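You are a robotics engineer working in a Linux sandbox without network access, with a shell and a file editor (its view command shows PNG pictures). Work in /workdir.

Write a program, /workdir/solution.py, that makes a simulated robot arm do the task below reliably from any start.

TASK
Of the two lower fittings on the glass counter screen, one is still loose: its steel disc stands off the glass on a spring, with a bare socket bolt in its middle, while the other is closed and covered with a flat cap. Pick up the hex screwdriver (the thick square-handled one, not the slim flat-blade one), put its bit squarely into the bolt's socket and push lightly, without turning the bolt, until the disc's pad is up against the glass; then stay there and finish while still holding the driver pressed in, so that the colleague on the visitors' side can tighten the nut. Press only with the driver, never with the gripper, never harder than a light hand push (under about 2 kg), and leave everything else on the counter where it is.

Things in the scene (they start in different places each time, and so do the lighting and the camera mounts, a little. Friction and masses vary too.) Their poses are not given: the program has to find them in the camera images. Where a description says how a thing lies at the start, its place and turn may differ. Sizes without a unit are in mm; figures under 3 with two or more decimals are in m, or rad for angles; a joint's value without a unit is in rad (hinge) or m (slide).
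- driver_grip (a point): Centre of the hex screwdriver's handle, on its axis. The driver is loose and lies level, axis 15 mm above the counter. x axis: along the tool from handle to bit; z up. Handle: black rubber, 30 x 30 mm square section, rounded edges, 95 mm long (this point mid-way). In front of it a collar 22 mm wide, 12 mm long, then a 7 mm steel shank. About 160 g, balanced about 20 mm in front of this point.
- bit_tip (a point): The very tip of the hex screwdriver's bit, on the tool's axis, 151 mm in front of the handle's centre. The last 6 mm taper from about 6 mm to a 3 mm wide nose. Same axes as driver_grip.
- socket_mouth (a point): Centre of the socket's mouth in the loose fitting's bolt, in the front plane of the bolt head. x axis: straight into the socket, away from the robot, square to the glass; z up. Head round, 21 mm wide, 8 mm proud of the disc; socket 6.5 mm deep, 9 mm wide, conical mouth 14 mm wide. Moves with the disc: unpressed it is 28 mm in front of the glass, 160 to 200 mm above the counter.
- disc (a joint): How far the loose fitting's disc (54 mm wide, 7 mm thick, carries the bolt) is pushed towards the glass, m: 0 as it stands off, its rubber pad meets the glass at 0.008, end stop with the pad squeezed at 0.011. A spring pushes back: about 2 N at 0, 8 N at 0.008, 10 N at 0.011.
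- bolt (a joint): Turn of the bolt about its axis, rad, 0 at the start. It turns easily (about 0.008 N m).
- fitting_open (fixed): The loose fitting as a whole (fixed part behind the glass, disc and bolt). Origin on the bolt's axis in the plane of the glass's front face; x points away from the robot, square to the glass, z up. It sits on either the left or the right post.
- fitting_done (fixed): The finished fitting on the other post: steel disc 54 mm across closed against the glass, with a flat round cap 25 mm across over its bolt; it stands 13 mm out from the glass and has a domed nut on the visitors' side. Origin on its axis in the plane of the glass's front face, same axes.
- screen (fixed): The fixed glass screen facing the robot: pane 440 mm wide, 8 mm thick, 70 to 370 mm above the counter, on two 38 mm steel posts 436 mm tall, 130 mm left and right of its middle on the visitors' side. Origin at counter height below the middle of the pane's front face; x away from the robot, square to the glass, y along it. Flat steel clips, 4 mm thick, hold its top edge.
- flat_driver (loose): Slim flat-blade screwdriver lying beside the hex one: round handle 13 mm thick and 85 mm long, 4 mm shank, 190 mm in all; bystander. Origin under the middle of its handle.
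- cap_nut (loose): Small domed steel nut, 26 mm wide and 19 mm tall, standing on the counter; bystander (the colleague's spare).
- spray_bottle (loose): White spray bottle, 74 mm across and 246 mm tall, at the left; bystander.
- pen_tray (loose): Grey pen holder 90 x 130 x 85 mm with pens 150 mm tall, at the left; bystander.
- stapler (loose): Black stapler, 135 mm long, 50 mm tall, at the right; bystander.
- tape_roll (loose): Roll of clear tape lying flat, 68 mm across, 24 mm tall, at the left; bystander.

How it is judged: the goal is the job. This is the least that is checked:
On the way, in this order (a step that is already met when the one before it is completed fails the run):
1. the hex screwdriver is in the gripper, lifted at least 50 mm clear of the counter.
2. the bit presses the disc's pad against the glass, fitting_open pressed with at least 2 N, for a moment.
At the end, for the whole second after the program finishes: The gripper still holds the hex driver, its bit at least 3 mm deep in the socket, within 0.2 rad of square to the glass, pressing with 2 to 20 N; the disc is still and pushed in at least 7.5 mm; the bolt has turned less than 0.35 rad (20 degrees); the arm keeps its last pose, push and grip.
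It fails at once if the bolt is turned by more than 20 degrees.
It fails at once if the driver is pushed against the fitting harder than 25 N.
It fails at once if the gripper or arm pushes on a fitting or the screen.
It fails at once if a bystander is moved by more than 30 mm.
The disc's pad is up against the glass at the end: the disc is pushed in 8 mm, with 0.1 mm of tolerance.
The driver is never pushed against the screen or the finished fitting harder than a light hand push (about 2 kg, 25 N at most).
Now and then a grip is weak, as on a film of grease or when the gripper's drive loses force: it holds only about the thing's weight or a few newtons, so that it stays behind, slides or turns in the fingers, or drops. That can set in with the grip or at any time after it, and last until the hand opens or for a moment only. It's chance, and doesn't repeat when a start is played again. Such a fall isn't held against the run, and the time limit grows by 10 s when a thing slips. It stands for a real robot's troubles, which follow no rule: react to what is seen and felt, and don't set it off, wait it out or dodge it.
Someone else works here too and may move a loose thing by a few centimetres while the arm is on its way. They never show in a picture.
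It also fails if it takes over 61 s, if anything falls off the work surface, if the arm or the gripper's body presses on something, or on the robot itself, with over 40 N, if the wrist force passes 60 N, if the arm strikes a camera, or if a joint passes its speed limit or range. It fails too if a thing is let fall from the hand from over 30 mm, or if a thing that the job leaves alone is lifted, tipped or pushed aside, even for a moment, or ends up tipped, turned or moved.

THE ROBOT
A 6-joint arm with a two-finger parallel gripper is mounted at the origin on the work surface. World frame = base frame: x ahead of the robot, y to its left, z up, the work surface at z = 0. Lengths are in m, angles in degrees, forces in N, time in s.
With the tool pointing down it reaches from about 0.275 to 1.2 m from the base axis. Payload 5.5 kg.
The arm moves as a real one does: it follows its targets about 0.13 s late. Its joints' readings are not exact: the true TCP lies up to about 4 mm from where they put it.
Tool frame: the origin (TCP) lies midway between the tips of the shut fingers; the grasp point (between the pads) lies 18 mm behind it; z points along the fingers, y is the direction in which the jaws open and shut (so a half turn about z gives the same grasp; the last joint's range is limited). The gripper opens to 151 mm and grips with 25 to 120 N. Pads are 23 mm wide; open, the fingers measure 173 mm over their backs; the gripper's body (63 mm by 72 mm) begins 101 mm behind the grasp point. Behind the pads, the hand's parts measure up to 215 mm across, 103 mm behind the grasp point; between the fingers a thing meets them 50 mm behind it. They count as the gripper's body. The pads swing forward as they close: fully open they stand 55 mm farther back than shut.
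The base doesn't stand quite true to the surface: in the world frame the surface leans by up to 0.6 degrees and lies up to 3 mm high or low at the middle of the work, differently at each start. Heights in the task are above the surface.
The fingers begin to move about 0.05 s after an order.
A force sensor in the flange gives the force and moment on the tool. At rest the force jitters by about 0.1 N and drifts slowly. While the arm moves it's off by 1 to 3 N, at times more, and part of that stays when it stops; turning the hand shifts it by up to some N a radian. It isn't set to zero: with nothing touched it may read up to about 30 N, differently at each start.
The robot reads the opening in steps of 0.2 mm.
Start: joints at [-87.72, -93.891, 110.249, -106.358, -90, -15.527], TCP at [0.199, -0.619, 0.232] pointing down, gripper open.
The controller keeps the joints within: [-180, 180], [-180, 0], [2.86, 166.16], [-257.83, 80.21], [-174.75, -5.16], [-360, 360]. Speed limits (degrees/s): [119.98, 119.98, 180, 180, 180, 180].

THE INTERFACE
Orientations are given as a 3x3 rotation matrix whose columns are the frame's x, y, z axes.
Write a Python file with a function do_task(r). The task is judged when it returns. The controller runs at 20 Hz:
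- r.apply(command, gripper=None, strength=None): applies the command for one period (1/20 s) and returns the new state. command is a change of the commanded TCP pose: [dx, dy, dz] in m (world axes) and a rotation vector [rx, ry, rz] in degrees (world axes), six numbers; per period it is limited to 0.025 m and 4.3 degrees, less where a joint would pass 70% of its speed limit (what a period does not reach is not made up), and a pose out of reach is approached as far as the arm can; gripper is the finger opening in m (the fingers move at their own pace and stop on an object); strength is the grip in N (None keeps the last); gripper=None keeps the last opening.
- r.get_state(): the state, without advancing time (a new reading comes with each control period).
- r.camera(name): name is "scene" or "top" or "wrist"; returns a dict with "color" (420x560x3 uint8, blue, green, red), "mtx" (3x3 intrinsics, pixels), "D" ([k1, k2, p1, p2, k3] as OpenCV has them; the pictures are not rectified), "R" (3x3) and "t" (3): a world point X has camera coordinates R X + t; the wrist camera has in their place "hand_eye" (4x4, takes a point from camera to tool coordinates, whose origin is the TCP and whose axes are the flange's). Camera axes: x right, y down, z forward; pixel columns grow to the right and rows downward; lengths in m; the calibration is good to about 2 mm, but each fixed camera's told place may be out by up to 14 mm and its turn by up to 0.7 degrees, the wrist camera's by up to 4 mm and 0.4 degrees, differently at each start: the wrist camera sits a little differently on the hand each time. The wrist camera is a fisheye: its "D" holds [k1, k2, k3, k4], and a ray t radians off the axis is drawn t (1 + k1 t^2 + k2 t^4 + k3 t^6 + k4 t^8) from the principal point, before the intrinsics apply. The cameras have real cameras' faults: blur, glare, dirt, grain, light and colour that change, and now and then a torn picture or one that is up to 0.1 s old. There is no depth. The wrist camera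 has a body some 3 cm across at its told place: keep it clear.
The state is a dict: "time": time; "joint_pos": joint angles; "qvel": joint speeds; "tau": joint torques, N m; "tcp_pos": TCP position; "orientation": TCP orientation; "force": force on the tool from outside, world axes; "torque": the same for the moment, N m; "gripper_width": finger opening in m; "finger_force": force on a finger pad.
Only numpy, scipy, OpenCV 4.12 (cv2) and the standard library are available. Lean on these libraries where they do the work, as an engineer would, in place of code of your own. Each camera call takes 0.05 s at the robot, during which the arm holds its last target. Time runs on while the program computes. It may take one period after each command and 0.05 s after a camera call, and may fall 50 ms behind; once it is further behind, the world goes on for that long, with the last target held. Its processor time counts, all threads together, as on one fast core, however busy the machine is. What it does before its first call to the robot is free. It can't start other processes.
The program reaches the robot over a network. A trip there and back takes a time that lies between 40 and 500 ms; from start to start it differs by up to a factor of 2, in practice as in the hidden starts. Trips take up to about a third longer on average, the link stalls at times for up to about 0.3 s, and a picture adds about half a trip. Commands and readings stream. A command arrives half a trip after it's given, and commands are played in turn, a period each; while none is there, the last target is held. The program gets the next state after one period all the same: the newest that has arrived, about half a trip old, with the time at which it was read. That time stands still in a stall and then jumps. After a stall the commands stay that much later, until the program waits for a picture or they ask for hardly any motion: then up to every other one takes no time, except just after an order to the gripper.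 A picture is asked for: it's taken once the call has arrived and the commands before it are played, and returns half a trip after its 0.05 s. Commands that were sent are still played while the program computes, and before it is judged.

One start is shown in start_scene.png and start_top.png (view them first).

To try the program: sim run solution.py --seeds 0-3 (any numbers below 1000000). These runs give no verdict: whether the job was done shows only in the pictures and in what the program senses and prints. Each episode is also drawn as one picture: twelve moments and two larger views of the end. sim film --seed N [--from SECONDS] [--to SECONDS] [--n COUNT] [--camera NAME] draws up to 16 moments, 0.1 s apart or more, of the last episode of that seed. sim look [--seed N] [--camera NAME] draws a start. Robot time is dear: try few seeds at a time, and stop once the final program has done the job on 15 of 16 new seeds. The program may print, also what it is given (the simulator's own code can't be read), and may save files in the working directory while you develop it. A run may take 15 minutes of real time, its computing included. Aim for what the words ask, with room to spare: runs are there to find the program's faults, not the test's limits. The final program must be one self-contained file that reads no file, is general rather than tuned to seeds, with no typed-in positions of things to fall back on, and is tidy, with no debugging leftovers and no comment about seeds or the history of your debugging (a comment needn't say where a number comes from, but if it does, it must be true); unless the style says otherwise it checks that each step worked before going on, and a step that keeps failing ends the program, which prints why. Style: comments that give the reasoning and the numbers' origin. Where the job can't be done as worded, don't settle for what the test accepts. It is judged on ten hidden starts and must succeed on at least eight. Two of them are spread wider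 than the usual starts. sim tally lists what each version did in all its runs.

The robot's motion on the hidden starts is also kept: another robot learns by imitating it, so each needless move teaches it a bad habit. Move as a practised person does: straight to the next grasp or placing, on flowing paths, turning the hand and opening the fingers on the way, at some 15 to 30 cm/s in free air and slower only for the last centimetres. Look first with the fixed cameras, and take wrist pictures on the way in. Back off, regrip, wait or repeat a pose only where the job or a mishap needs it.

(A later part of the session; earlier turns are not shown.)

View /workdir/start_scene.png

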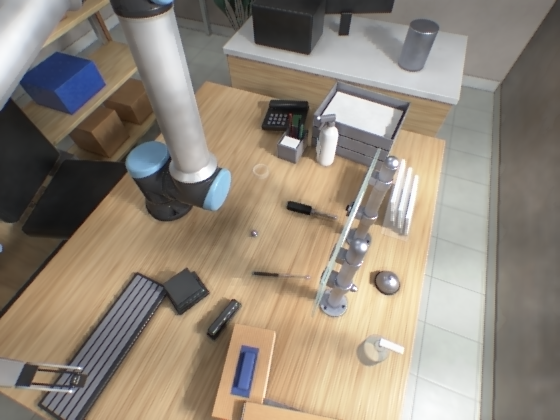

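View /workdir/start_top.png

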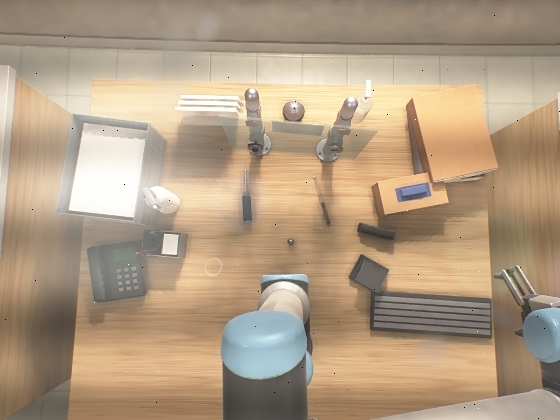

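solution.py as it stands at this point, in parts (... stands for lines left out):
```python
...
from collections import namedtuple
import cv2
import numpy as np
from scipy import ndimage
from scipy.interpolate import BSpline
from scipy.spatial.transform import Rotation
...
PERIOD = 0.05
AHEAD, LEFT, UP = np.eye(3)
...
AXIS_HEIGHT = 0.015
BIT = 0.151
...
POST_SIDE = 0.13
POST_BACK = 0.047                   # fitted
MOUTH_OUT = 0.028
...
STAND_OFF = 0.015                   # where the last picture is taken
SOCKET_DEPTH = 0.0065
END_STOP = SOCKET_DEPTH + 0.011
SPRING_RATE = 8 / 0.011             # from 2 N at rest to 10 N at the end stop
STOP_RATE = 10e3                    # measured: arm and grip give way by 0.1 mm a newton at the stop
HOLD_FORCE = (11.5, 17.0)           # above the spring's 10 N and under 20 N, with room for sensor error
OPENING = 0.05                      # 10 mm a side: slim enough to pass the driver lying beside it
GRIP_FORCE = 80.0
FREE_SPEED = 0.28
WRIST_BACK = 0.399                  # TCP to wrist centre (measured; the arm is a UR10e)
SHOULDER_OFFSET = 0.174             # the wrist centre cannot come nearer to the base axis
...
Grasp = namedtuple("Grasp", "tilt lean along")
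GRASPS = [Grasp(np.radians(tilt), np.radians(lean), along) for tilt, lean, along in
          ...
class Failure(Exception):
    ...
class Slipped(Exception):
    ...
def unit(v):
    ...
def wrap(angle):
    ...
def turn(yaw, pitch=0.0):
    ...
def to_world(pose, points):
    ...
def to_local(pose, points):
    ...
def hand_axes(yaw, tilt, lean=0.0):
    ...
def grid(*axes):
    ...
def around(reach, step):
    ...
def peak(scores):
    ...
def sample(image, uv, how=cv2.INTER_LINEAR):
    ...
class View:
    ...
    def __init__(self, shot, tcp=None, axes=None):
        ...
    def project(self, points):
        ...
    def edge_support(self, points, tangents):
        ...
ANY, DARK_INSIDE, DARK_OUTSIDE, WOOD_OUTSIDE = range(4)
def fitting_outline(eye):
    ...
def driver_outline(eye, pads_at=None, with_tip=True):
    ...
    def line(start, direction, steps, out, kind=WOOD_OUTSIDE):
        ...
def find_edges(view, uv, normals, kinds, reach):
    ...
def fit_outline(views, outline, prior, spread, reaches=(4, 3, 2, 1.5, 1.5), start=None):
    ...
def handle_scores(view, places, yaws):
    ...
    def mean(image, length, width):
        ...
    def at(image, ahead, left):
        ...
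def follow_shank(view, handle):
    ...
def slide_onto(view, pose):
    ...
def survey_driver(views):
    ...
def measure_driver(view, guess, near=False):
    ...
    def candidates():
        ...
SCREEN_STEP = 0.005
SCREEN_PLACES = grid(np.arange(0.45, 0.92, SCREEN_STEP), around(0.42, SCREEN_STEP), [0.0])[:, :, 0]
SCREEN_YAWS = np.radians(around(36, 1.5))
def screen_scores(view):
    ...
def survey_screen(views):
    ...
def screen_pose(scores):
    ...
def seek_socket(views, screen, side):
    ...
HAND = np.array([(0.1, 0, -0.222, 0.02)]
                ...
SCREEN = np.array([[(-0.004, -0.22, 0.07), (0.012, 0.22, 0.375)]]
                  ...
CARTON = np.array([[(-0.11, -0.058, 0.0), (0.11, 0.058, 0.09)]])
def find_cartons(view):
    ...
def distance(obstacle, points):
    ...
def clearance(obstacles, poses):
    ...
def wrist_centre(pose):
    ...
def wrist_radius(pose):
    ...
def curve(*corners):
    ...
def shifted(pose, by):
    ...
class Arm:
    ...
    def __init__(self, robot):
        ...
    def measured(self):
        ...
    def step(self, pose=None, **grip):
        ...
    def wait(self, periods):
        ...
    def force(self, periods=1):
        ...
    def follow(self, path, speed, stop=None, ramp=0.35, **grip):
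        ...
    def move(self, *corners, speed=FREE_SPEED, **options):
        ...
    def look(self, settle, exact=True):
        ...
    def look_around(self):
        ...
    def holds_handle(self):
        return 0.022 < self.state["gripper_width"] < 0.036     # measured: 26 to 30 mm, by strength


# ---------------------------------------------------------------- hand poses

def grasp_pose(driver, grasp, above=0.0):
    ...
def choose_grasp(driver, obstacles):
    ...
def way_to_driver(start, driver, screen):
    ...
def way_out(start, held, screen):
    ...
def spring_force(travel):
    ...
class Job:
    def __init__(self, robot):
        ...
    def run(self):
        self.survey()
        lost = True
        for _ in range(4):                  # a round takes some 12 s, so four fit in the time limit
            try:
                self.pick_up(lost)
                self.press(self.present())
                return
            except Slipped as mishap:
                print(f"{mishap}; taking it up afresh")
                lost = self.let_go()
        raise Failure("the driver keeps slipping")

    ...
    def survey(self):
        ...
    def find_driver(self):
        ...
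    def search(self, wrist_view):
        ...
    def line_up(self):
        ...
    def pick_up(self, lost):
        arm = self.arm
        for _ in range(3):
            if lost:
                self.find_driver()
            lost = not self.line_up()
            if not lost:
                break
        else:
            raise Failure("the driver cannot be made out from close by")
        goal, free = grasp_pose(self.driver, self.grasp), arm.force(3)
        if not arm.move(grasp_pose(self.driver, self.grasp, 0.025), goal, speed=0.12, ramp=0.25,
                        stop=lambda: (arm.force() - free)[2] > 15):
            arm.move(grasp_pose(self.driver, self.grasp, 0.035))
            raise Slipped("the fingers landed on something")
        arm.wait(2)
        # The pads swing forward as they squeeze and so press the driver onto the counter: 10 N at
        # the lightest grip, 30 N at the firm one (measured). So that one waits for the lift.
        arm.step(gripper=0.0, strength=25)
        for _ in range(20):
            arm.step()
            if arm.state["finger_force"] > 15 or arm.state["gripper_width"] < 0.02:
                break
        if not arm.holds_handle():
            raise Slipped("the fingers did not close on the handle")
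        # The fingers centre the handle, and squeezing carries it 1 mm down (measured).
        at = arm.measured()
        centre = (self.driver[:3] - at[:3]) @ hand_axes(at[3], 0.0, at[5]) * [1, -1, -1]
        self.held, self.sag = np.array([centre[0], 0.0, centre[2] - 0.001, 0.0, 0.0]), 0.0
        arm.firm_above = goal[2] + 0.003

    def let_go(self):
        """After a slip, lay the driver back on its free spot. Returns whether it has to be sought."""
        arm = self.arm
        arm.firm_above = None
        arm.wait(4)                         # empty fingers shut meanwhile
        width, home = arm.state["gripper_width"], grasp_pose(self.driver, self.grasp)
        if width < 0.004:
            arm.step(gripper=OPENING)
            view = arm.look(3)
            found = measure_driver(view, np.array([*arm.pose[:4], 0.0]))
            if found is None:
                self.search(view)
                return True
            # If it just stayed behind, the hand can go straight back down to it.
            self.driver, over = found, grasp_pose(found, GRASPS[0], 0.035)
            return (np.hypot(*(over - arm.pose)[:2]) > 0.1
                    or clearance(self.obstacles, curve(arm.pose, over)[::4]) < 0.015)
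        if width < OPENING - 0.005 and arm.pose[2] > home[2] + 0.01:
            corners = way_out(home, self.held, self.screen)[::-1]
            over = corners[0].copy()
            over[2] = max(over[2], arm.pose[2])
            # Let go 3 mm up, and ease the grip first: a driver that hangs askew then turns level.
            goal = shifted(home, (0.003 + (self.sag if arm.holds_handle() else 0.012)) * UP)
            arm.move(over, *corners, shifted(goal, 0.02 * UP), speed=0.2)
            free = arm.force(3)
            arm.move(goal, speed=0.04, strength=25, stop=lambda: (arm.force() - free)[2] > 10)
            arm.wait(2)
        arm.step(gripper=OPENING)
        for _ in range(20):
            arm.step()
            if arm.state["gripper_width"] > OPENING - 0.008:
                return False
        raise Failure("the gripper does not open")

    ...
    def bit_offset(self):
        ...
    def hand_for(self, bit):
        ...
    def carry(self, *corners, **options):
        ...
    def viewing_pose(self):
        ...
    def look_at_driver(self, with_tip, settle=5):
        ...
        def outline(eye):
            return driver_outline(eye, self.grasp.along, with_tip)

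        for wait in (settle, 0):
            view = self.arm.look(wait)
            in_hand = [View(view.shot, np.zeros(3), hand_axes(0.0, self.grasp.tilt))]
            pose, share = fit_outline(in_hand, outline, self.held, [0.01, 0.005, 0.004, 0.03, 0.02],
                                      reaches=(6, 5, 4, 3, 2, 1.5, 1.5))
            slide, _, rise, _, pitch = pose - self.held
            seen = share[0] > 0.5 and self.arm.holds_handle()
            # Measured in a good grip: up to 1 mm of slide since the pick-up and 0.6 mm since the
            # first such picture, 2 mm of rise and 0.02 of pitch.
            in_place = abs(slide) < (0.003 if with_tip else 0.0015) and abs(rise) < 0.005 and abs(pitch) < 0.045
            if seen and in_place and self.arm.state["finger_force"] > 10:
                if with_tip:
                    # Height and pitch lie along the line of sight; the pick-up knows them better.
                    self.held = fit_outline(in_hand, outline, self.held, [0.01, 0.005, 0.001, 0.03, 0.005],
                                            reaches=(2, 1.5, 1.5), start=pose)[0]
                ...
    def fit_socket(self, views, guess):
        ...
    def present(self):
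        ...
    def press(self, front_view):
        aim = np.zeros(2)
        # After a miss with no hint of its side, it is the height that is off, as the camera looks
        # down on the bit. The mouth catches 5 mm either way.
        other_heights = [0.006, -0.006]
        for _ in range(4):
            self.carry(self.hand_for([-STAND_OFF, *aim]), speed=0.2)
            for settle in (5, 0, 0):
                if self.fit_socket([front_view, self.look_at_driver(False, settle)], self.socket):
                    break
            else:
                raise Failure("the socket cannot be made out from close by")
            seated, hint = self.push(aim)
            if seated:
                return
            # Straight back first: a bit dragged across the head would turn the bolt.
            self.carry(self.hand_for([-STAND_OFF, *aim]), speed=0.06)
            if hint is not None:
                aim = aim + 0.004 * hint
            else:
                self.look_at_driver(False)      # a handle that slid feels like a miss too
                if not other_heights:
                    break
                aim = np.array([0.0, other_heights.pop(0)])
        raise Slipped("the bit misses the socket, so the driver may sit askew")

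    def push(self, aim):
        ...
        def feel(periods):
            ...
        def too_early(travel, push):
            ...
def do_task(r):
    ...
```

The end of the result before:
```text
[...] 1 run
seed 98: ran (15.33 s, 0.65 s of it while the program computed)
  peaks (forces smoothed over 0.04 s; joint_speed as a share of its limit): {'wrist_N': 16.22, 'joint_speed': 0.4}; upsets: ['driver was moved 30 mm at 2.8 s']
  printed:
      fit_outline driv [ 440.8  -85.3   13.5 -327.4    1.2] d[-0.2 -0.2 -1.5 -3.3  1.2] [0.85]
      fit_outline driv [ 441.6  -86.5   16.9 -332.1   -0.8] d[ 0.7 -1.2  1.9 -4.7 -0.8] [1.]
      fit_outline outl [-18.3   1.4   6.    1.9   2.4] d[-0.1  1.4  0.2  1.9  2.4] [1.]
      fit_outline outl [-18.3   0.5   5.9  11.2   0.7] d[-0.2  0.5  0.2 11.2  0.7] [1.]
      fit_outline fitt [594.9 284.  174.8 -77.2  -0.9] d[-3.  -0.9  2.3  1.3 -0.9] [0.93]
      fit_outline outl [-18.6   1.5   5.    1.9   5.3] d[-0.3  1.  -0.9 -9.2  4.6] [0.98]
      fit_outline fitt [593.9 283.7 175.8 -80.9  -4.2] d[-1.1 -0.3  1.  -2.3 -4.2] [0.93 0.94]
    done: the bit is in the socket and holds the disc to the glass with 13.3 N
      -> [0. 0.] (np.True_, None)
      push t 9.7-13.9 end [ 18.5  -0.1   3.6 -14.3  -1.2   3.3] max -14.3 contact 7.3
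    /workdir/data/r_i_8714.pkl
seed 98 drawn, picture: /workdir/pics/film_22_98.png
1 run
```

```bash
cd /workdir; python3 - <<'E'
s=open('solution.py').read()
def rep(a,b,n=1):
    global s
    assert s.count(a)==n,(a,s.count(a));s=s.replace(a,b)
rep("            self.carry(self.hand_for([-STAND_OFF, *aim]), speed=0.06)\n","            self.arm.move(self.hand_for([-STAND_OFF, *aim]), speed=0.06)\n")
rep("        if width < 0.004:\n","        if width < 0.001:\n")
rep("            arm.move(over, *corners, shifted","            clear = shifted(arm.pose, -0.03 * turn(self.screen[3])[:, 0])\n            arm.move(clear, over, *corners, shifted")
rep('''        if not arm.holds_handle():
            raise Slipped("the fingers did not close on the handle")''','''        if not arm.grips_firmly():
            raise Slipped("the fingers did not close firmly on the handle")''')
rep('''by strength
''','''by strength

    def grips_firmly(self):
        return self.holds_handle() and self.state["finger_force"] > 15      # the lightest grip is 25 N
''')
rep('''if arm.state["finger_force"] > 15 or arm.state["gripper_width"] < 0.02:''','''if arm.grips_firmly() or arm.state["gripper_width"] < 0.02:''')
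rep('''self.arm.state["finger_force"] > 10:''','''self.arm.grips_firmly():''')
rep("        for _ in range(4):                  # a round takes some 12 s, so four fit in the time limit\n","        for _ in range(5):                  # a round takes some 12 s; more would not fit in the time\n")
rep('''            # Measured in a good grip: up to 1 mm of slide since the pick-up and 0.6 mm since the
            # first such picture, 2 mm of rise and 0.02 of pitch.
            in_place = abs(slide) < (0.003 if with_tip else 0.0015) and abs(rise) < 0.005 and abs(pitch) < 0.045''','''            # Measured in good grips: a slide of up to 2.3 mm since the pick-up and 0.6 mm from
            # picture to picture, a rise of up to 4.3 mm, a pitch of up to 0.025.
            in_place = abs(slide) < (0.004 if with_tip else 0.0015) and abs(rise) < 0.006 and abs(pitch) < 0.045''')
rep('''the pick-up knows them better.
                    self.held = fit_outline(in_hand, outline, self.held, [0.01, 0.005, 0.001, 0.03, 0.005],
''','''the pick-up knows them better,
                    # though less so if a leaning hand rolled the handle.
                    height = 0.001 + 0.015 * abs(self.grasp.lean)
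                    self.held = fit_outline(in_hand, outline, self.held, [0.01, 0.005, height, 0.03, 0.005],
''')
open('solution.py','w').write(s)
E
cat solution.py; awk 'length>120' solution.py | wc -l
```

```text
"""Pick up the hex screwdriver and hold the loose fitting's disc against the glass with it.

Plan: the fixed cameras give the driver and the screen to a few centimetres. Wrist pictures on
the way in give the handle, then the bit in the hand and the socket, to about a millimetre. Bit
and socket are measured by the same camera with the hand turned the same way, so the error in the
camera's told place cancels. The push itself is steered by the force sensor.

Units are m, rad, N and s. A thing's pose is [x, y, z, yaw, pitch] and the hand's is
[x, y, z, yaw, tilt, lean]. Sizes of things are those of the task unless marked "fitted" (from
pictures) or "measured" (in trial runs).
"""
from collections import namedtuple

import cv2
import numpy as np
from scipy import ndimage
from scipy.interpolate import BSpline
from scipy.spatial.transform import Rotation

cv2.setNumThreads(1)

PERIOD = 0.05
AHEAD, LEFT, UP = np.eye(3)

# Driver, from the centre of its handle.
AXIS_HEIGHT = 0.015
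BIT = 0.151

# Screen, from the middle of the pane's front face.
POST_SIDE = 0.13
POST_BACK = 0.047                   # fitted
MOUTH_OUT = 0.028

# The push, as travel of the bit past the unpressed mouth of the socket.
STAND_OFF = 0.015                   # where the last picture is taken
SOCKET_DEPTH = 0.0065
END_STOP = SOCKET_DEPTH + 0.011
SPRING_RATE = 8 / 0.011             # from 2 N at rest to 10 N at the end stop
STOP_RATE = 10e3                    # measured: arm and grip give way by 0.1 mm a newton at the stop
HOLD_FORCE = (11.5, 17.0)           # above the spring's 10 N and under 20 N, with room for sensor error

OPENING = 0.05                      # 10 mm a side: slim enough to pass the driver lying beside it
GRIP_FORCE = 80.0
FREE_SPEED = 0.28
WRIST_BACK = 0.399                  # TCP to wrist centre (measured; the arm is a UR10e)
SHOULDER_OFFSET = 0.174             # the wrist centre cannot come nearer to the base axis

# tilt: fingers pointing forward; lean: hand leaning to the right; along: place on the handle, from
# its centre. The first choice holds the driver at its balance point, and its tilt sets the camera
# 40 mm farther from the glass. The others are for a driver that lies close to something tall.
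Grasp = namedtuple("Grasp", "tilt lean along")
GRASPS = [Grasp(np.radians(tilt), np.radians(lean), along) for tilt, lean, along in
          [(10, 0, 0.018), (15, 0, 0.018), (10, 7, 0.018), (10, -7, 0.018), (20, 0, 0.018),
           (10, 13, 0.018), (10, -13, 0.018), (20, 7, 0.0), (20, -7, 0.0), (25, 0, -0.025)]]


class Failure(Exception):
    """A step did not work and trying again would not help."""


class Slipped(Exception):
    """The driver is not held as it was gripped."""


# ---------------------------------------------------------------- geometry

def unit(v):
    return v / (np.linalg.norm(v, axis=-1, keepdims=True) + 1e-12)


def wrap(angle):
    return (angle + np.pi) % (2 * np.pi) - np.pi


def turn(yaw, pitch=0.0):
    c, s, cp, sp = np.cos(yaw), np.sin(yaw), np.cos(pitch), np.sin(pitch)
    return np.array([[c * cp, -s, c * sp], [s * cp, c, s * sp], [-sp, 0.0, cp]])


def to_world(pose, points):
    return pose[:3] + np.asarray(points) @ turn(*pose[3:]).T


def to_local(pose, points):
    return (np.asarray(points) - pose[:3]) @ turn(*pose[3:])


def hand_axes(yaw, tilt, lean=0.0):
    """With no tilt or lean the fingers point down, and the camera's side faces towards yaw."""
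    return Rotation.from_euler("ZXY", [yaw, lean, -tilt]).as_matrix() * [1, -1, -1]


def grid(*axes):
    return np.stack(np.meshgrid(*axes, indexing="ij"), -1)


def around(reach, step):
    return np.arange(-reach, reach + step / 2, step)


def peak(scores):
    return np.unravel_index(scores.argmax(), scores.shape)


# ---------------------------------------------------------------- pictures

def sample(image, uv, how=cv2.INTER_LINEAR):
    rows = np.ascontiguousarray(uv, np.float32).reshape(-1, uv.shape[-2], 2)
    values = cv2.remap(image, rows, None, how, borderMode=cv2.BORDER_REPLICATE)
    return values.reshape(uv.shape[:-1] + image.shape[2:])


class View:
    """A picture and its camera. For the wrist camera, give the hand's pose."""

    def __init__(self, shot, tcp=None, axes=None):
        self.shot = shot
        self.K, self.D = np.asarray(shot["mtx"]), np.ravel(shot["D"])
        self.fisheye = "hand_eye" in shot
        if self.fisheye:
            mount = np.asarray(shot["hand_eye"])
            self.R, self.eye = (axes @ mount[:3, :3]).T, tcp + axes @ mount[:3, 3]
        else:
            self.R = np.asarray(shot["R"])
            self.eye = -self.R.T @ np.asarray(shot["t"])
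        self.image = cv2.GaussianBlur(shot["color"].astype(np.float32), (0, 0), 0.6)
        # Differences of logarithms do not depend on how bright the light is.
        self.log = cv2.log(self.image + 12)
        self.grey = cv2.transform(self.log, np.full((1, 3), 1 / 3))
        # Red minus blue: high on wood, low on rubber and steel, blind to the steel's highlights.
        self.warmth = self.image[..., 2] - self.image[..., 0]
        self._edges = None

    def project(self, points):
        """Pixels of world points. Written out, as cv2's fisheye model stops at 90 degrees."""
        c = (points - self.eye) @ self.R.T
        radius = np.hypot(c[..., 0], c[..., 1]) + 1e-12
        if self.fisheye:
            t, k = np.arctan2(radius, c[..., 2]), self.D[::-1]
        else:
            t, k = radius / c[..., 2], self.D[[4, 1, 0]]
        scale = t * np.polyval([*k, 1.0], t * t) / radius
        return c[..., :2] * scale[..., None] * self.K.diagonal()[:2] + self.K[:2, 2]

    def edge_support(self, points, tangents):
        """Up to 1 where an edge runs along the tangent, 0 on average in clutter."""
        if self._edges is None:
            planes = np.dstack([self.grey, 2 * (self.log[..., 2] - self.log[..., 0])])
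            planes = cv2.GaussianBlur(planes, (0, 0), 0.7)
            gx, gy = cv2.Sobel(planes, -1, 1, 0), cv2.Sobel(planes, -1, 0, 1)
            xx, yy, xy = (p[..., 0] + p[..., 1] for p in (gx * gx, gy * gy, gx * gy))
            energy = xx + yy
            floor = 2 * np.median(energy[::4, ::4]) + 0.5 * cv2.blur(energy, (15, 15)) + 1e-7
            self._edges = np.dstack([xx - yy, 2 * xy]) / (energy + floor)[..., None]
        uv = self.project(points)
        tx, ty = np.moveaxis(unit(self.project(points + 1e-3 * tangents) - uv), -1, 0)
        edges = sample(self._edges, uv)
        return edges[..., 0] * (ty * ty - tx * tx) - edges[..., 1] * 2 * tx * ty


# ---------------------------------------------------------------- fitting outlines to edges
# An outline is a list of (points, tangents, outward directions, kind of edge) in the thing's own
# frame, for an eye at a given place in that frame.

ANY, DARK_INSIDE, DARK_OUTSIDE, WOOD_OUTSIDE = range(4)


def fitting_outline(eye):
    """The loose fitting, from the socket's mouth: black head, steel disc, black pad behind it.

    Depths and radii are fitted; chamfers make them differ from the task's by up to 1.5 mm.
    """
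    near = np.arctan2(eye[2], eye[1])
    far = near + np.pi
    parts = []
    for depth, radius, middle, half, count, kind in [
            (-0.0006, 0.0100, far, 1.5, 13, DARK_INSIDE), (0.0080, 0.0100, near, 1.5, 13, DARK_INSIDE),
            (0.0079, 0.0264, far, 1.5, 21, ANY), (0.0141, 0.0255, near, 1.0, 11, DARK_OUTSIDE),
            (0.0187, 0.0260, near, 1.0, 11, DARK_INSIDE)]:
        angle = middle + np.linspace(-half, half, count)
        out = np.outer(np.cos(angle), LEFT) + np.outer(np.sin(angle), UP)
        parts.append((depth * AHEAD + radius * out, np.cross(AHEAD, out), out, np.full(count, kind)))
    return parts


def driver_outline(eye, pads_at=None, with_tip=True):
    """The driver, from the handle's centre. The ends (one has a cap) and widths are fitted."""
    facing = unit(eye * [0, 1, 1])
    across = np.array([0.0, -facing[2], facing[1]])
    parts = []

    def line(start, direction, steps, out, kind=WOOD_OUTSIDE):
        ones = np.ones((len(steps), 1))
        parts.append((start + np.outer(steps, direction), ones * direction, ones * out,
                      np.full(len(steps), kind)))

    handle = np.linspace(-0.038, 0.038, 10)
    if pads_at is not None:
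        handle = handle[abs(handle - pads_at) > 0.019]      # the fingers hide the rest
    for out in (across, -across):
        line(0.010 * np.sign(out) + 0.005 * out, AHEAD, handle, out)
        line(0.0105 * out, AHEAD, [0.052, 0.055], out)
        line(0.0034 * out, AHEAD, np.linspace(0.066, 0.140, 12), out)
    end = np.linspace(-0.007, 0.007, 6)
    line(-0.0518 * AHEAD + 0.012 * facing, across, end, -AHEAD)
    line(0.0475 * AHEAD + 0.010 * facing, across, end, AHEAD, DARK_INSIDE)
    line(0.0584 * AHEAD, across, [-0.008, -0.0065, 0.0065, 0.008], AHEAD)
    if with_tip:
        line(0.1498 * AHEAD, across, np.linspace(-0.0007, 0.0007, 4), AHEAD)
    return parts


def find_edges(view, uv, normals, kinds, reach):
    """Offset in pixels along each normal to the best edge within reach, and its weight (0 to 1)."""
    steps = around(reach + 1, 0.25)
    profiles = sample(view.image, uv[:, None] + steps[:, None] * normals[:, None], cv2.INTER_CUBIC)
    slope = 4 * ndimage.gaussian_filter1d(profiles, 2, axis=1, order=1)
    light, warmth = slope.mean(2), 1.5 * (slope[..., 2] - slope[..., 0])
    strength = np.choose(kinds[:, None], [np.hypot(light, warmth), light, -light, warmth]).clip(0)
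    before, here, after = strength[:, :-2], strength[:, 1:-1], strength[:, 2:]
    merit = ((here > before) & (here >= after)) * np.sqrt(here) * np.exp(-0.7 * (steps[1:-1] / reach) ** 2)
    best = np.arange(len(uv)), merit.argmax(1)
    a, b, c = before[best], here[best], after[best]
    offset = steps[1:-1][best[1]] + 0.125 * (a - c) / np.minimum(a - 2 * b + c, -1e-6)
    usable = (merit[best] > 0) & ((uv > 2) & (uv < np.array(view.grey.shape[::-1]) - 3)).all(1)
    return np.where(usable, offset, 0.0), usable * b * b / (b * b + 9)


def fit_outline(views, outline, prior, spread, reaches=(4, 3, 2, 1.5, 1.5), start=None):
    """The pose that lays the outline on the edges, and the share of it found in each view.

    Every part of the outline counts alike in the share, so a fit that is off lengthwise shows.
    Edges are sought anew in each round, within fewer pixels each time. The prior's spread holds
    what the pictures say little about.
    """
    pose = np.array(prior if start is None else start, float)
    stiffness = np.diag(1 / np.square(spread))
    for reach in reaches:
        found = []
        for view in views:
            parts = outline(to_local(pose, view.eye))
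            points, tangents, out, kinds = map(np.concatenate, zip(*parts))
            uv, along, outside = view.project(to_world(pose, [points, points + 1e-3 * tangents,
                                                              points + 1e-3 * out]))
            normals = unit(along - uv)[:, ::-1] * [1, -1]
            normals[(normals * (outside - uv)).sum(1) < 0] *= -1
            nudged = view.project(np.array([to_world(pose + d, points) for d in 1e-5 * np.eye(5)]))
            found.append((((nudged - uv) * normals).sum(2).T / 1e-5,
                          *find_edges(view, uv, normals, kinds, reach)))
        jacobian, offset, weight = map(np.concatenate, zip(*found))
        miss = offset
        for _ in range(4):          # least squares with Cauchy weights; an edge is good to 0.5 px
            weighted = jacobian.T * weight / (1 + (3 * miss / reach) ** 2) / 0.5 ** 2
            change = np.linalg.solve(weighted @ jacobian + stiffness,
                                     weighted @ offset + stiffness @ (prior - pose))
            miss = offset - jacobian @ change
        pose += change
    counts = [len(part[0]) for part in parts]
    hits = ((weight > 0.3) & (abs(miss) < 0.8)).reshape(len(views), -1)
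    return pose, np.average(hits, 1, 1 / np.repeat(counts, counts))


# ---------------------------------------------------------------- finding the driver

def handle_scores(view, places, yaws):
    """For each yaw and place, how much darker a 95 x 30 mm patch is than all four of its sides.

    The stapler is too long for that and the flat driver's handle too thin.
    """
    step = places[1, 0, 0] - places[0, 0, 0]
    plan = sample(view.grey, view.project(places))
    rows, cols = plan.shape
    size = int(np.hypot(rows, cols))

    def mean(image, length, width):
        return cv2.blur(image, (round(width / step) | 1, round(length / step) | 1))

    def at(image, ahead, left):
        return np.roll(image, (-round(ahead / step), -round(left / step)), (0, 1))

    scores = []
    for yaw in yaws:
        spin = cv2.getRotationMatrix2D((cols / 2, rows / 2), -np.degrees(yaw), 1)
        spin[:, 2] += (size - cols) / 2, (size - rows) / 2
        upright = cv2.warpAffine(plan, spin, (size, size), borderMode=cv2.BORDER_REPLICATE)
        cell, side, end = mean(upright, 0.026, 0.004), mean(upright, 0.08, 0.008), mean(upright, 0.008, 0.036)
        inside = np.max([at(cell, a, b) for a in (-0.028, 0, 0.028) for b in (-0.008, 0.008)], 0)
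        sides = np.array([at(side, 0, -0.032), at(side, 0, 0.032), at(end, -0.064, 0), at(end, 0.064, 0)]) - inside
        least = sides.min(0)
        score = np.minimum((least + sides.mean(0)) / 2, 2 * least)
        scores.append(cv2.warpAffine(score, spin, (cols, rows), flags=cv2.WARP_INVERSE_MAP | cv2.INTER_LINEAR))
    return np.array(scores)


def follow_shank(view, handle):
    """The handle's pose turned to point along the shank, at either end, and the shank's contrast."""
    strips = grid(np.linspace(0.07, 0.14, 8), around(0.008, 0.002), [-0.008, 0, 0.008])
    shank = np.stack([strips[..., 0], strips[..., 1] + strips[..., 2], 0 * strips[..., 0]], -1)
    yaws = handle[3] + np.concatenate([around(0.2, 0.025), np.pi + around(0.2, 0.025)])
    warmth = sample(view.warmth, view.project(np.array([handle[:3] + shank @ turn(y).T for y in yaws])))
    contrast = np.median(np.minimum(warmth[..., 0], warmth[..., 2]) - warmth[..., 1], axis=1)
    contrast *= 1 - 0.3 * (strips[0, :, 0, 1] / 0.008) ** 2     # it leaves the handle in the middle
    return np.array([*handle[:3], wrap(yaws[peak(contrast)[0]]), 0.0]), contrast.max()


def slide_onto(view, pose):
    """The driver's pose shifted to where its whole outline parts wood from tool best."""
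    parts = driver_outline(to_local(pose, view.eye))
    points, _, out, _ = map(np.concatenate, zip(*parts))
    counts = [len(part[0]) for part in parts]
    shifts = grid(around(0.024, 0.002), around(0.008, 0.002), [0.0]).reshape(-1, 1, 3)
    outer, inner = (sample(view.warmth, view.project(to_world(pose, shifts + points + s * out)))
                    for s in (0.003, -0.003))
    best = np.average(outer - inner, 1, 1 / np.repeat(counts, counts)).argmax()
    return np.array([*to_world(pose, shifts[best, 0]), *pose[3:]])
< truncated lines 316-675 >
... not None and self.screen_map.max() > 0.1:
                self.screen, self.top_view = screen_pose(self.screen_map), views[0]
                return
        raise Failure(f"the fixed cameras do not show the {'hex driver' if self.driver is None else 'screen'}")

    def find_driver(self):
        """Go above the driver's rough place, and measure it and the screen from there."""
        for _ in range(3):
            self.arm.follow(way_to_driver(self.arm.pose, self.driver, self.screen), FREE_SPEED,
                            ramp=0.5, gripper=OPENING)
            for settle in (2, 0):           # a second picture, should the first be torn
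                view = self.arm.look(settle, exact=False)
                found = measure_driver(view, self.driver)
                if found is not None:
                    self.driver, self.views = found, [view]
                    self.screen = screen_pose(screen_scores(view) + self.screen_map)
                    self.obstacles = [(self.screen, SCREEN), *find_cartons(view)]
                    return
            self.search(view)
        raise Failure("the hex driver cannot be found")

    def search(self, wrist_view):
        found = survey_driver([wrist_view, *self.arm.look_around()])
        if found is not None:
            self.driver = found

    def line_up(self):
        """Stop with the fingertips 13 mm over the handle and measure it last thing: it may get moved."""
        for _ in range(4):
            self.grasp = choose_grasp(self.driver, self.obstacles)
            goal = grasp_pose(self.driver, self.grasp, 0.035)
            drop = self.arm.pose[2] - goal[2]
            corner = (grasp_pose(self.driver, self.grasp, 0.035 + 0.4 * drop) if drop > 0
                      else shifted(self.arm.pose, -drop * UP))
            self.arm.move(corner, goal, speed=0.2)
            for settle in (5, 0):
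                view = self.arm.look(settle)
                found = measure_driver(view, self.driver, near=True)
                if found is not None:
                    break
            else:
                return False
            change, self.driver = found - self.driver, found
            if np.hypot(*change[:2]) < 0.012 and abs(wrap(change[3])) < 0.15:
                self.views = [self.views[0], view]
                return True
        return False

    def pick_up(self, lost):
        arm = self.arm
        for _ in range(3):
            if lost:
                self.find_driver()
            lost = not self.line_up()
            if not lost:
                break
        else:
            raise Failure("the driver cannot be made out from close by")
        goal, free = grasp_pose(self.driver, self.grasp), arm.force(3)
        if not arm.move(grasp_pose(self.driver, self.grasp, 0.025), goal, speed=0.12, ramp=0.25,
                        stop=lambda: (arm.force() - free)[2] > 15):
            arm.move(grasp_pose(self.driver, self.grasp, 0.035))
            raise Slipped("the fingers landed on something")
        arm.wait(2)
        # The pads swing forward as they squeeze and so press the driver onto the counter: 10 N at
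        # the lightest grip, 30 N at the firm one (measured). So that one waits for the lift.
        arm.step(gripper=0.0, strength=25)
        for _ in range(20):
            arm.step()
            if arm.grips_firmly() or arm.state["gripper_width"] < 0.02:
                break
        if not arm.grips_firmly():
            raise Slipped("the fingers did not close firmly on the handle")
        # The fingers centre the handle, and squeezing carries it 1 mm down (measured).
        at = arm.measured()
        centre = (self.driver[:3] - at[:3]) @ hand_axes(at[3], 0.0, at[5]) * [1, -1, -1]
        self.held, self.sag = np.array([centre[0], 0.0, centre[2] - 0.001, 0.0, 0.0]), 0.0
        arm.firm_above = goal[2] + 0.003

    def let_go(self):
        """After a slip, lay the driver back on its free spot. Returns whether it has to be sought."""
        arm = self.arm
        arm.firm_above = None
        arm.wait(4)                         # empty fingers shut meanwhile
        width, home = arm.state["gripper_width"], grasp_pose(self.driver, self.grasp)
        if width < 0.001:
            arm.step(gripper=OPENING)
            view = arm.look(3)
            found = measure_driver(view, np.array([*arm.pose[:4], 0.0]))
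            if found is None:
                self.search(view)
                return True
            # If it just stayed behind, the hand can go straight back down to it.
            self.driver, over = found, grasp_pose(found, GRASPS[0], 0.035)
            return (np.hypot(*(over - arm.pose)[:2]) > 0.1
                    or clearance(self.obstacles, curve(arm.pose, over)[::4]) < 0.015)
        if width < OPENING - 0.005 and arm.pose[2] > home[2] + 0.01:
            corners = way_out(home, self.held, self.screen)[::-1]
            over = corners[0].copy()
            over[2] = max(over[2], arm.pose[2])
            # Let go 3 mm up, and ease the grip first: a driver that hangs askew then turns level.
            goal = shifted(home, (0.003 + (self.sag if arm.holds_handle() else 0.012)) * UP)
            clear = shifted(arm.pose, -0.03 * turn(self.screen[3])[:, 0])
            arm.move(clear, over, *corners, shifted(goal, 0.02 * UP), speed=0.2)
            free = arm.force(3)
            arm.move(goal, speed=0.04, strength=25, stop=lambda: (arm.force() - free)[2] > 10)
            arm.wait(2)
        arm.step(gripper=OPENING)
        for _ in range(20):
            arm.step()
            if arm.state["gripper_width"] > OPENING - 0.008:
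                return False
        raise Failure("the gripper does not open")

    # ---- bringing the bit to the socket

    def bit_offset(self):
        return turn(self.socket[3]) @ to_world(self.held, BIT * AHEAD)

    def hand_for(self, bit):
        """The hand pose, square to the glass, with the bit's tip at this place in the socket's frame."""
        return np.array([*(to_world(self.socket, bit) - self.bit_offset()), self.socket[3], self.grasp.tilt, 0.0])

    def carry(self, *corners, **options):
        if not self.arm.move(*corners, stop=lambda: not self.arm.holds_handle(), **options):
            raise Slipped("the driver left the fingers")

    def viewing_pose(self):
        """On the way up to the socket, where the camera sees it well from the front.

        With the steep view from the last stop, this gives the socket's height by triangulation.
        """
        for gap in np.arange(0.09, 0.029, -0.01):
            pose = self.hand_for([-gap, 0, 0.115 - self.socket[2]])     # high enough to pass the carton
            # The tall bystanders stand at the sides, so keep towards the middle while still low.
            pose[1] -= np.sign(pose[1]) * np.clip(abs(pose[1]) - 0.22, 0, 0.06)
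            if wrist_radius(pose) > SHOULDER_OFFSET + 0.06:
                break
        if wrist_radius(pose) < SHOULDER_OFFSET + 0.01:
            raise Failure("the fitting is too near the robot's base")
        return pose

    def look_at_driver(self, with_tip, settle=5):
        """A wrist picture in which the driver sits as it was gripped; else it has slipped.

        Near the fitting the tip shows against steel, so only the handle and shank are used.
        """
        def outline(eye):
            return driver_outline(eye, self.grasp.along, with_tip)

        for wait in (settle, 0):
            view = self.arm.look(wait)
            in_hand = [View(view.shot, np.zeros(3), hand_axes(0.0, self.grasp.tilt))]
            pose, share = fit_outline(in_hand, outline, self.held, [0.01, 0.005, 0.004, 0.03, 0.02],
                                      reaches=(6, 5, 4, 3, 2, 1.5, 1.5))
            slide, _, rise, _, pitch = pose - self.held
            seen = share[0] > 0.5 and self.arm.holds_handle()
            # Measured in good grips: a slide of up to 2.3 mm since the pick-up and 0.6 mm from
            # picture to picture, a rise of up to 4.3 mm, a pitch of up to 0.025.
            in_place = abs(slide) < (0.004 if with_tip else 0.0015) and abs(rise) < 0.006 and abs(pitch) < 0.045
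            if seen and in_place and self.arm.grips_firmly():
                if with_tip:
                    # Height and pitch lie along the line of sight; the pick-up knows them better,
                    # though less so if a leaning hand rolled the handle.
                    height = 0.001 + 0.015 * abs(self.grasp.lean)
                    self.held = fit_outline(in_hand, outline, self.held, [0.01, 0.005, height, 0.03, 0.005],
                                            reaches=(2, 1.5, 1.5), start=pose)[0]
                return view
        self.sag = max(-rise, 0.0) if seen else 0.012
        raise Slipped("the grip has gone weak" if seen and in_place else "the driver has moved in the fingers")

    def fit_socket(self, views, guess):
        """Update the socket's place if its outline is found in all the views. The yaw is the screen's."""
        pose, share = fit_outline(views, fitting_outline, guess, [0.01, 0.01, 0.01, 0.02, 0.007])
        if share.min() > 0.55:
            self.socket = np.array([*pose[:3], self.screen[3], 0.0])
        return share.min() > 0.55

    def present(self):
        """Carry the driver to below the loose fitting and measure both. Returns the picture."""
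        # From beside the pane the wrist camera sees the fittings edge-on, so the top one has a say.
        fittings = []
        for side in (1, -1):
            socket, looseness = seek_socket(self.views, self.screen, side)
            fittings.append((looseness + seek_socket([self.top_view], self.screen, side)[1], side, socket))
        corners = way_out(self.arm.pose, self.held, self.screen)
        for _, side, self.socket in sorted(fittings, reverse=True):
            self.carry(*corners, self.viewing_pose())
            corners = []
            for settle in (5, 0):
                view = self.look_at_driver(True, settle)
                guess, looseness = seek_socket([view], self.screen, side)
                # Measured: 0.35 to 0.9 for the loose fitting, under 0.05 for the capped one.
                if looseness > 0.15 and self.fit_socket([view], guess):
                    return view
        raise Failure("neither fitting shows a bare socket bolt")

    # ---- pressing

    def press(self, front_view):
        aim = np.zeros(2)
        # After a miss with no hint of its side, it is the height that is off, as the camera looks
        # down on the bit. The mouth catches 5 mm either way.
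        other_heights = [0.006, -0.006]
        for _ in range(4):
            self.carry(self.hand_for([-STAND_OFF, *aim]), speed=0.2)
            for settle in (5, 0, 0):
                if self.fit_socket([front_view, self.look_at_driver(False, settle)], self.socket):
                    break
            else:
                raise Failure("the socket cannot be made out from close by")
            seated, hint = self.push(aim)
            if seated:
                return
            # Straight back first: a bit dragged across the head would turn the bolt.
            self.arm.move(self.hand_for([-STAND_OFF, *aim]), speed=0.06)
            if hint is not None:
                aim = aim + 0.004 * hint
            else:
                self.look_at_driver(False)      # a handle that slid feels like a miss too
                if not other_heights:
                    break
                aim = np.array([0.0, other_heights.pop(0)])
        raise Slipped("the bit misses the socket, so the driver may sit askew")

    def push(self, aim):
        """Push the bit in until the disc rests on its end stop.

        Returns whether it is seated and, if it is not, the direction to the socket if that was felt.
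        """
        arm, axes, offset = self.arm, turn(self.socket[3]), self.bit_offset()
        bit = to_local(self.socket, arm.pose[:3] + offset)
        zero, speed = arm.force(4), 0.0

        def feel(periods):
            """The bit's travel past the mouth, the push on it, and the sideways force on it."""
            force = (arm.force(periods) - zero) @ axes
            # The arm sags under the push, which adds 0.15 of it upwards (measured).
            sideways = force[1:] + [0.0, 0.15 * force[0]]
            return to_local(self.socket, arm.state["tcp_pos"] + offset)[0], -force[0], sideways

        def too_early(travel, push):
            """The spring answers 2 mm too soon: the bit rests on the head, not in the socket."""
            return travel < 0.009 and push > max(2 + SPRING_RATE * (travel - SOCKET_DEPTH + 0.002), 2.0)

        for _ in range(round(10 / PERIOD)):
            travel, push, _ = feel(2)
            if travel < -0.003:
                zero = arm.force(6)             # still in free air: follow the sensor's drift
            if not arm.holds_handle() or push < spring_force(travel - 0.002) - 2 or travel > END_STOP + 0.003:
                return False, None              # the hand goes on and the spring does not answer
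            if push > HOLD_FORCE[0] or too_early(travel, push - 0.4):
                arm.wait(7)                     # at the end stop, the orders under way add some 3 N
                travel, push, sideways = feel(3)
                speed, at_stop = 0.0, push > HOLD_FORCE[0] - 0.5
                # Seated, the stop comes 0.7 mm late, as the grip gives way (measured, to 0.3 mm).
                # On the conical mouth it comes 4 mm sooner, on the disc's face 2 mm later.
                late = travel - END_STOP - 0.0007
                if too_early(travel, push) or (at_stop and late < -0.002):
                    return False, unit(sideways) if np.linalg.norm(sideways) > 0.5 + 0.05 * push else None
                if push > HOLD_FORCE[1]:
                    bit[0] -= (push - np.mean(HOLD_FORCE)) / STOP_RATE
                    arm.step(self.hand_for(bit))
                    continue
                if at_stop:
                    if late < 0.0015:
                        print(f"done: the bit is in the socket and holds the disc to the glass with {push:.1f} N")
                    return late < 0.0015, None
            # Force is felt some 0.25 s late (measured), so slow down ahead of the stiff end stop,
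            # by whichever of travel and force puts it nearer.
            room = min(END_STOP - travel, (9.5 - push) / SPRING_RATE)
            speed = min(speed + 0.008, np.interp(bit[0], [-0.008, 0.0], [0.03, 0.012]), max(room / 0.55, 0.0012))
            # Never run far ahead of the readings: they stand still when the link stalls.
            bit[0] = max(bit[0], min(bit[0] + speed * PERIOD, travel + max(push, 0) / STOP_RATE + 0.5 * speed))
            bit[1:] += 0.3 * (aim - bit[1:])
            arm.step(self.hand_for(bit))
        return False, None


def do_task(r):
    try:
        Job(r).run()
    except Failure as failure:
        print(f"stopped: {failure}")
0
```

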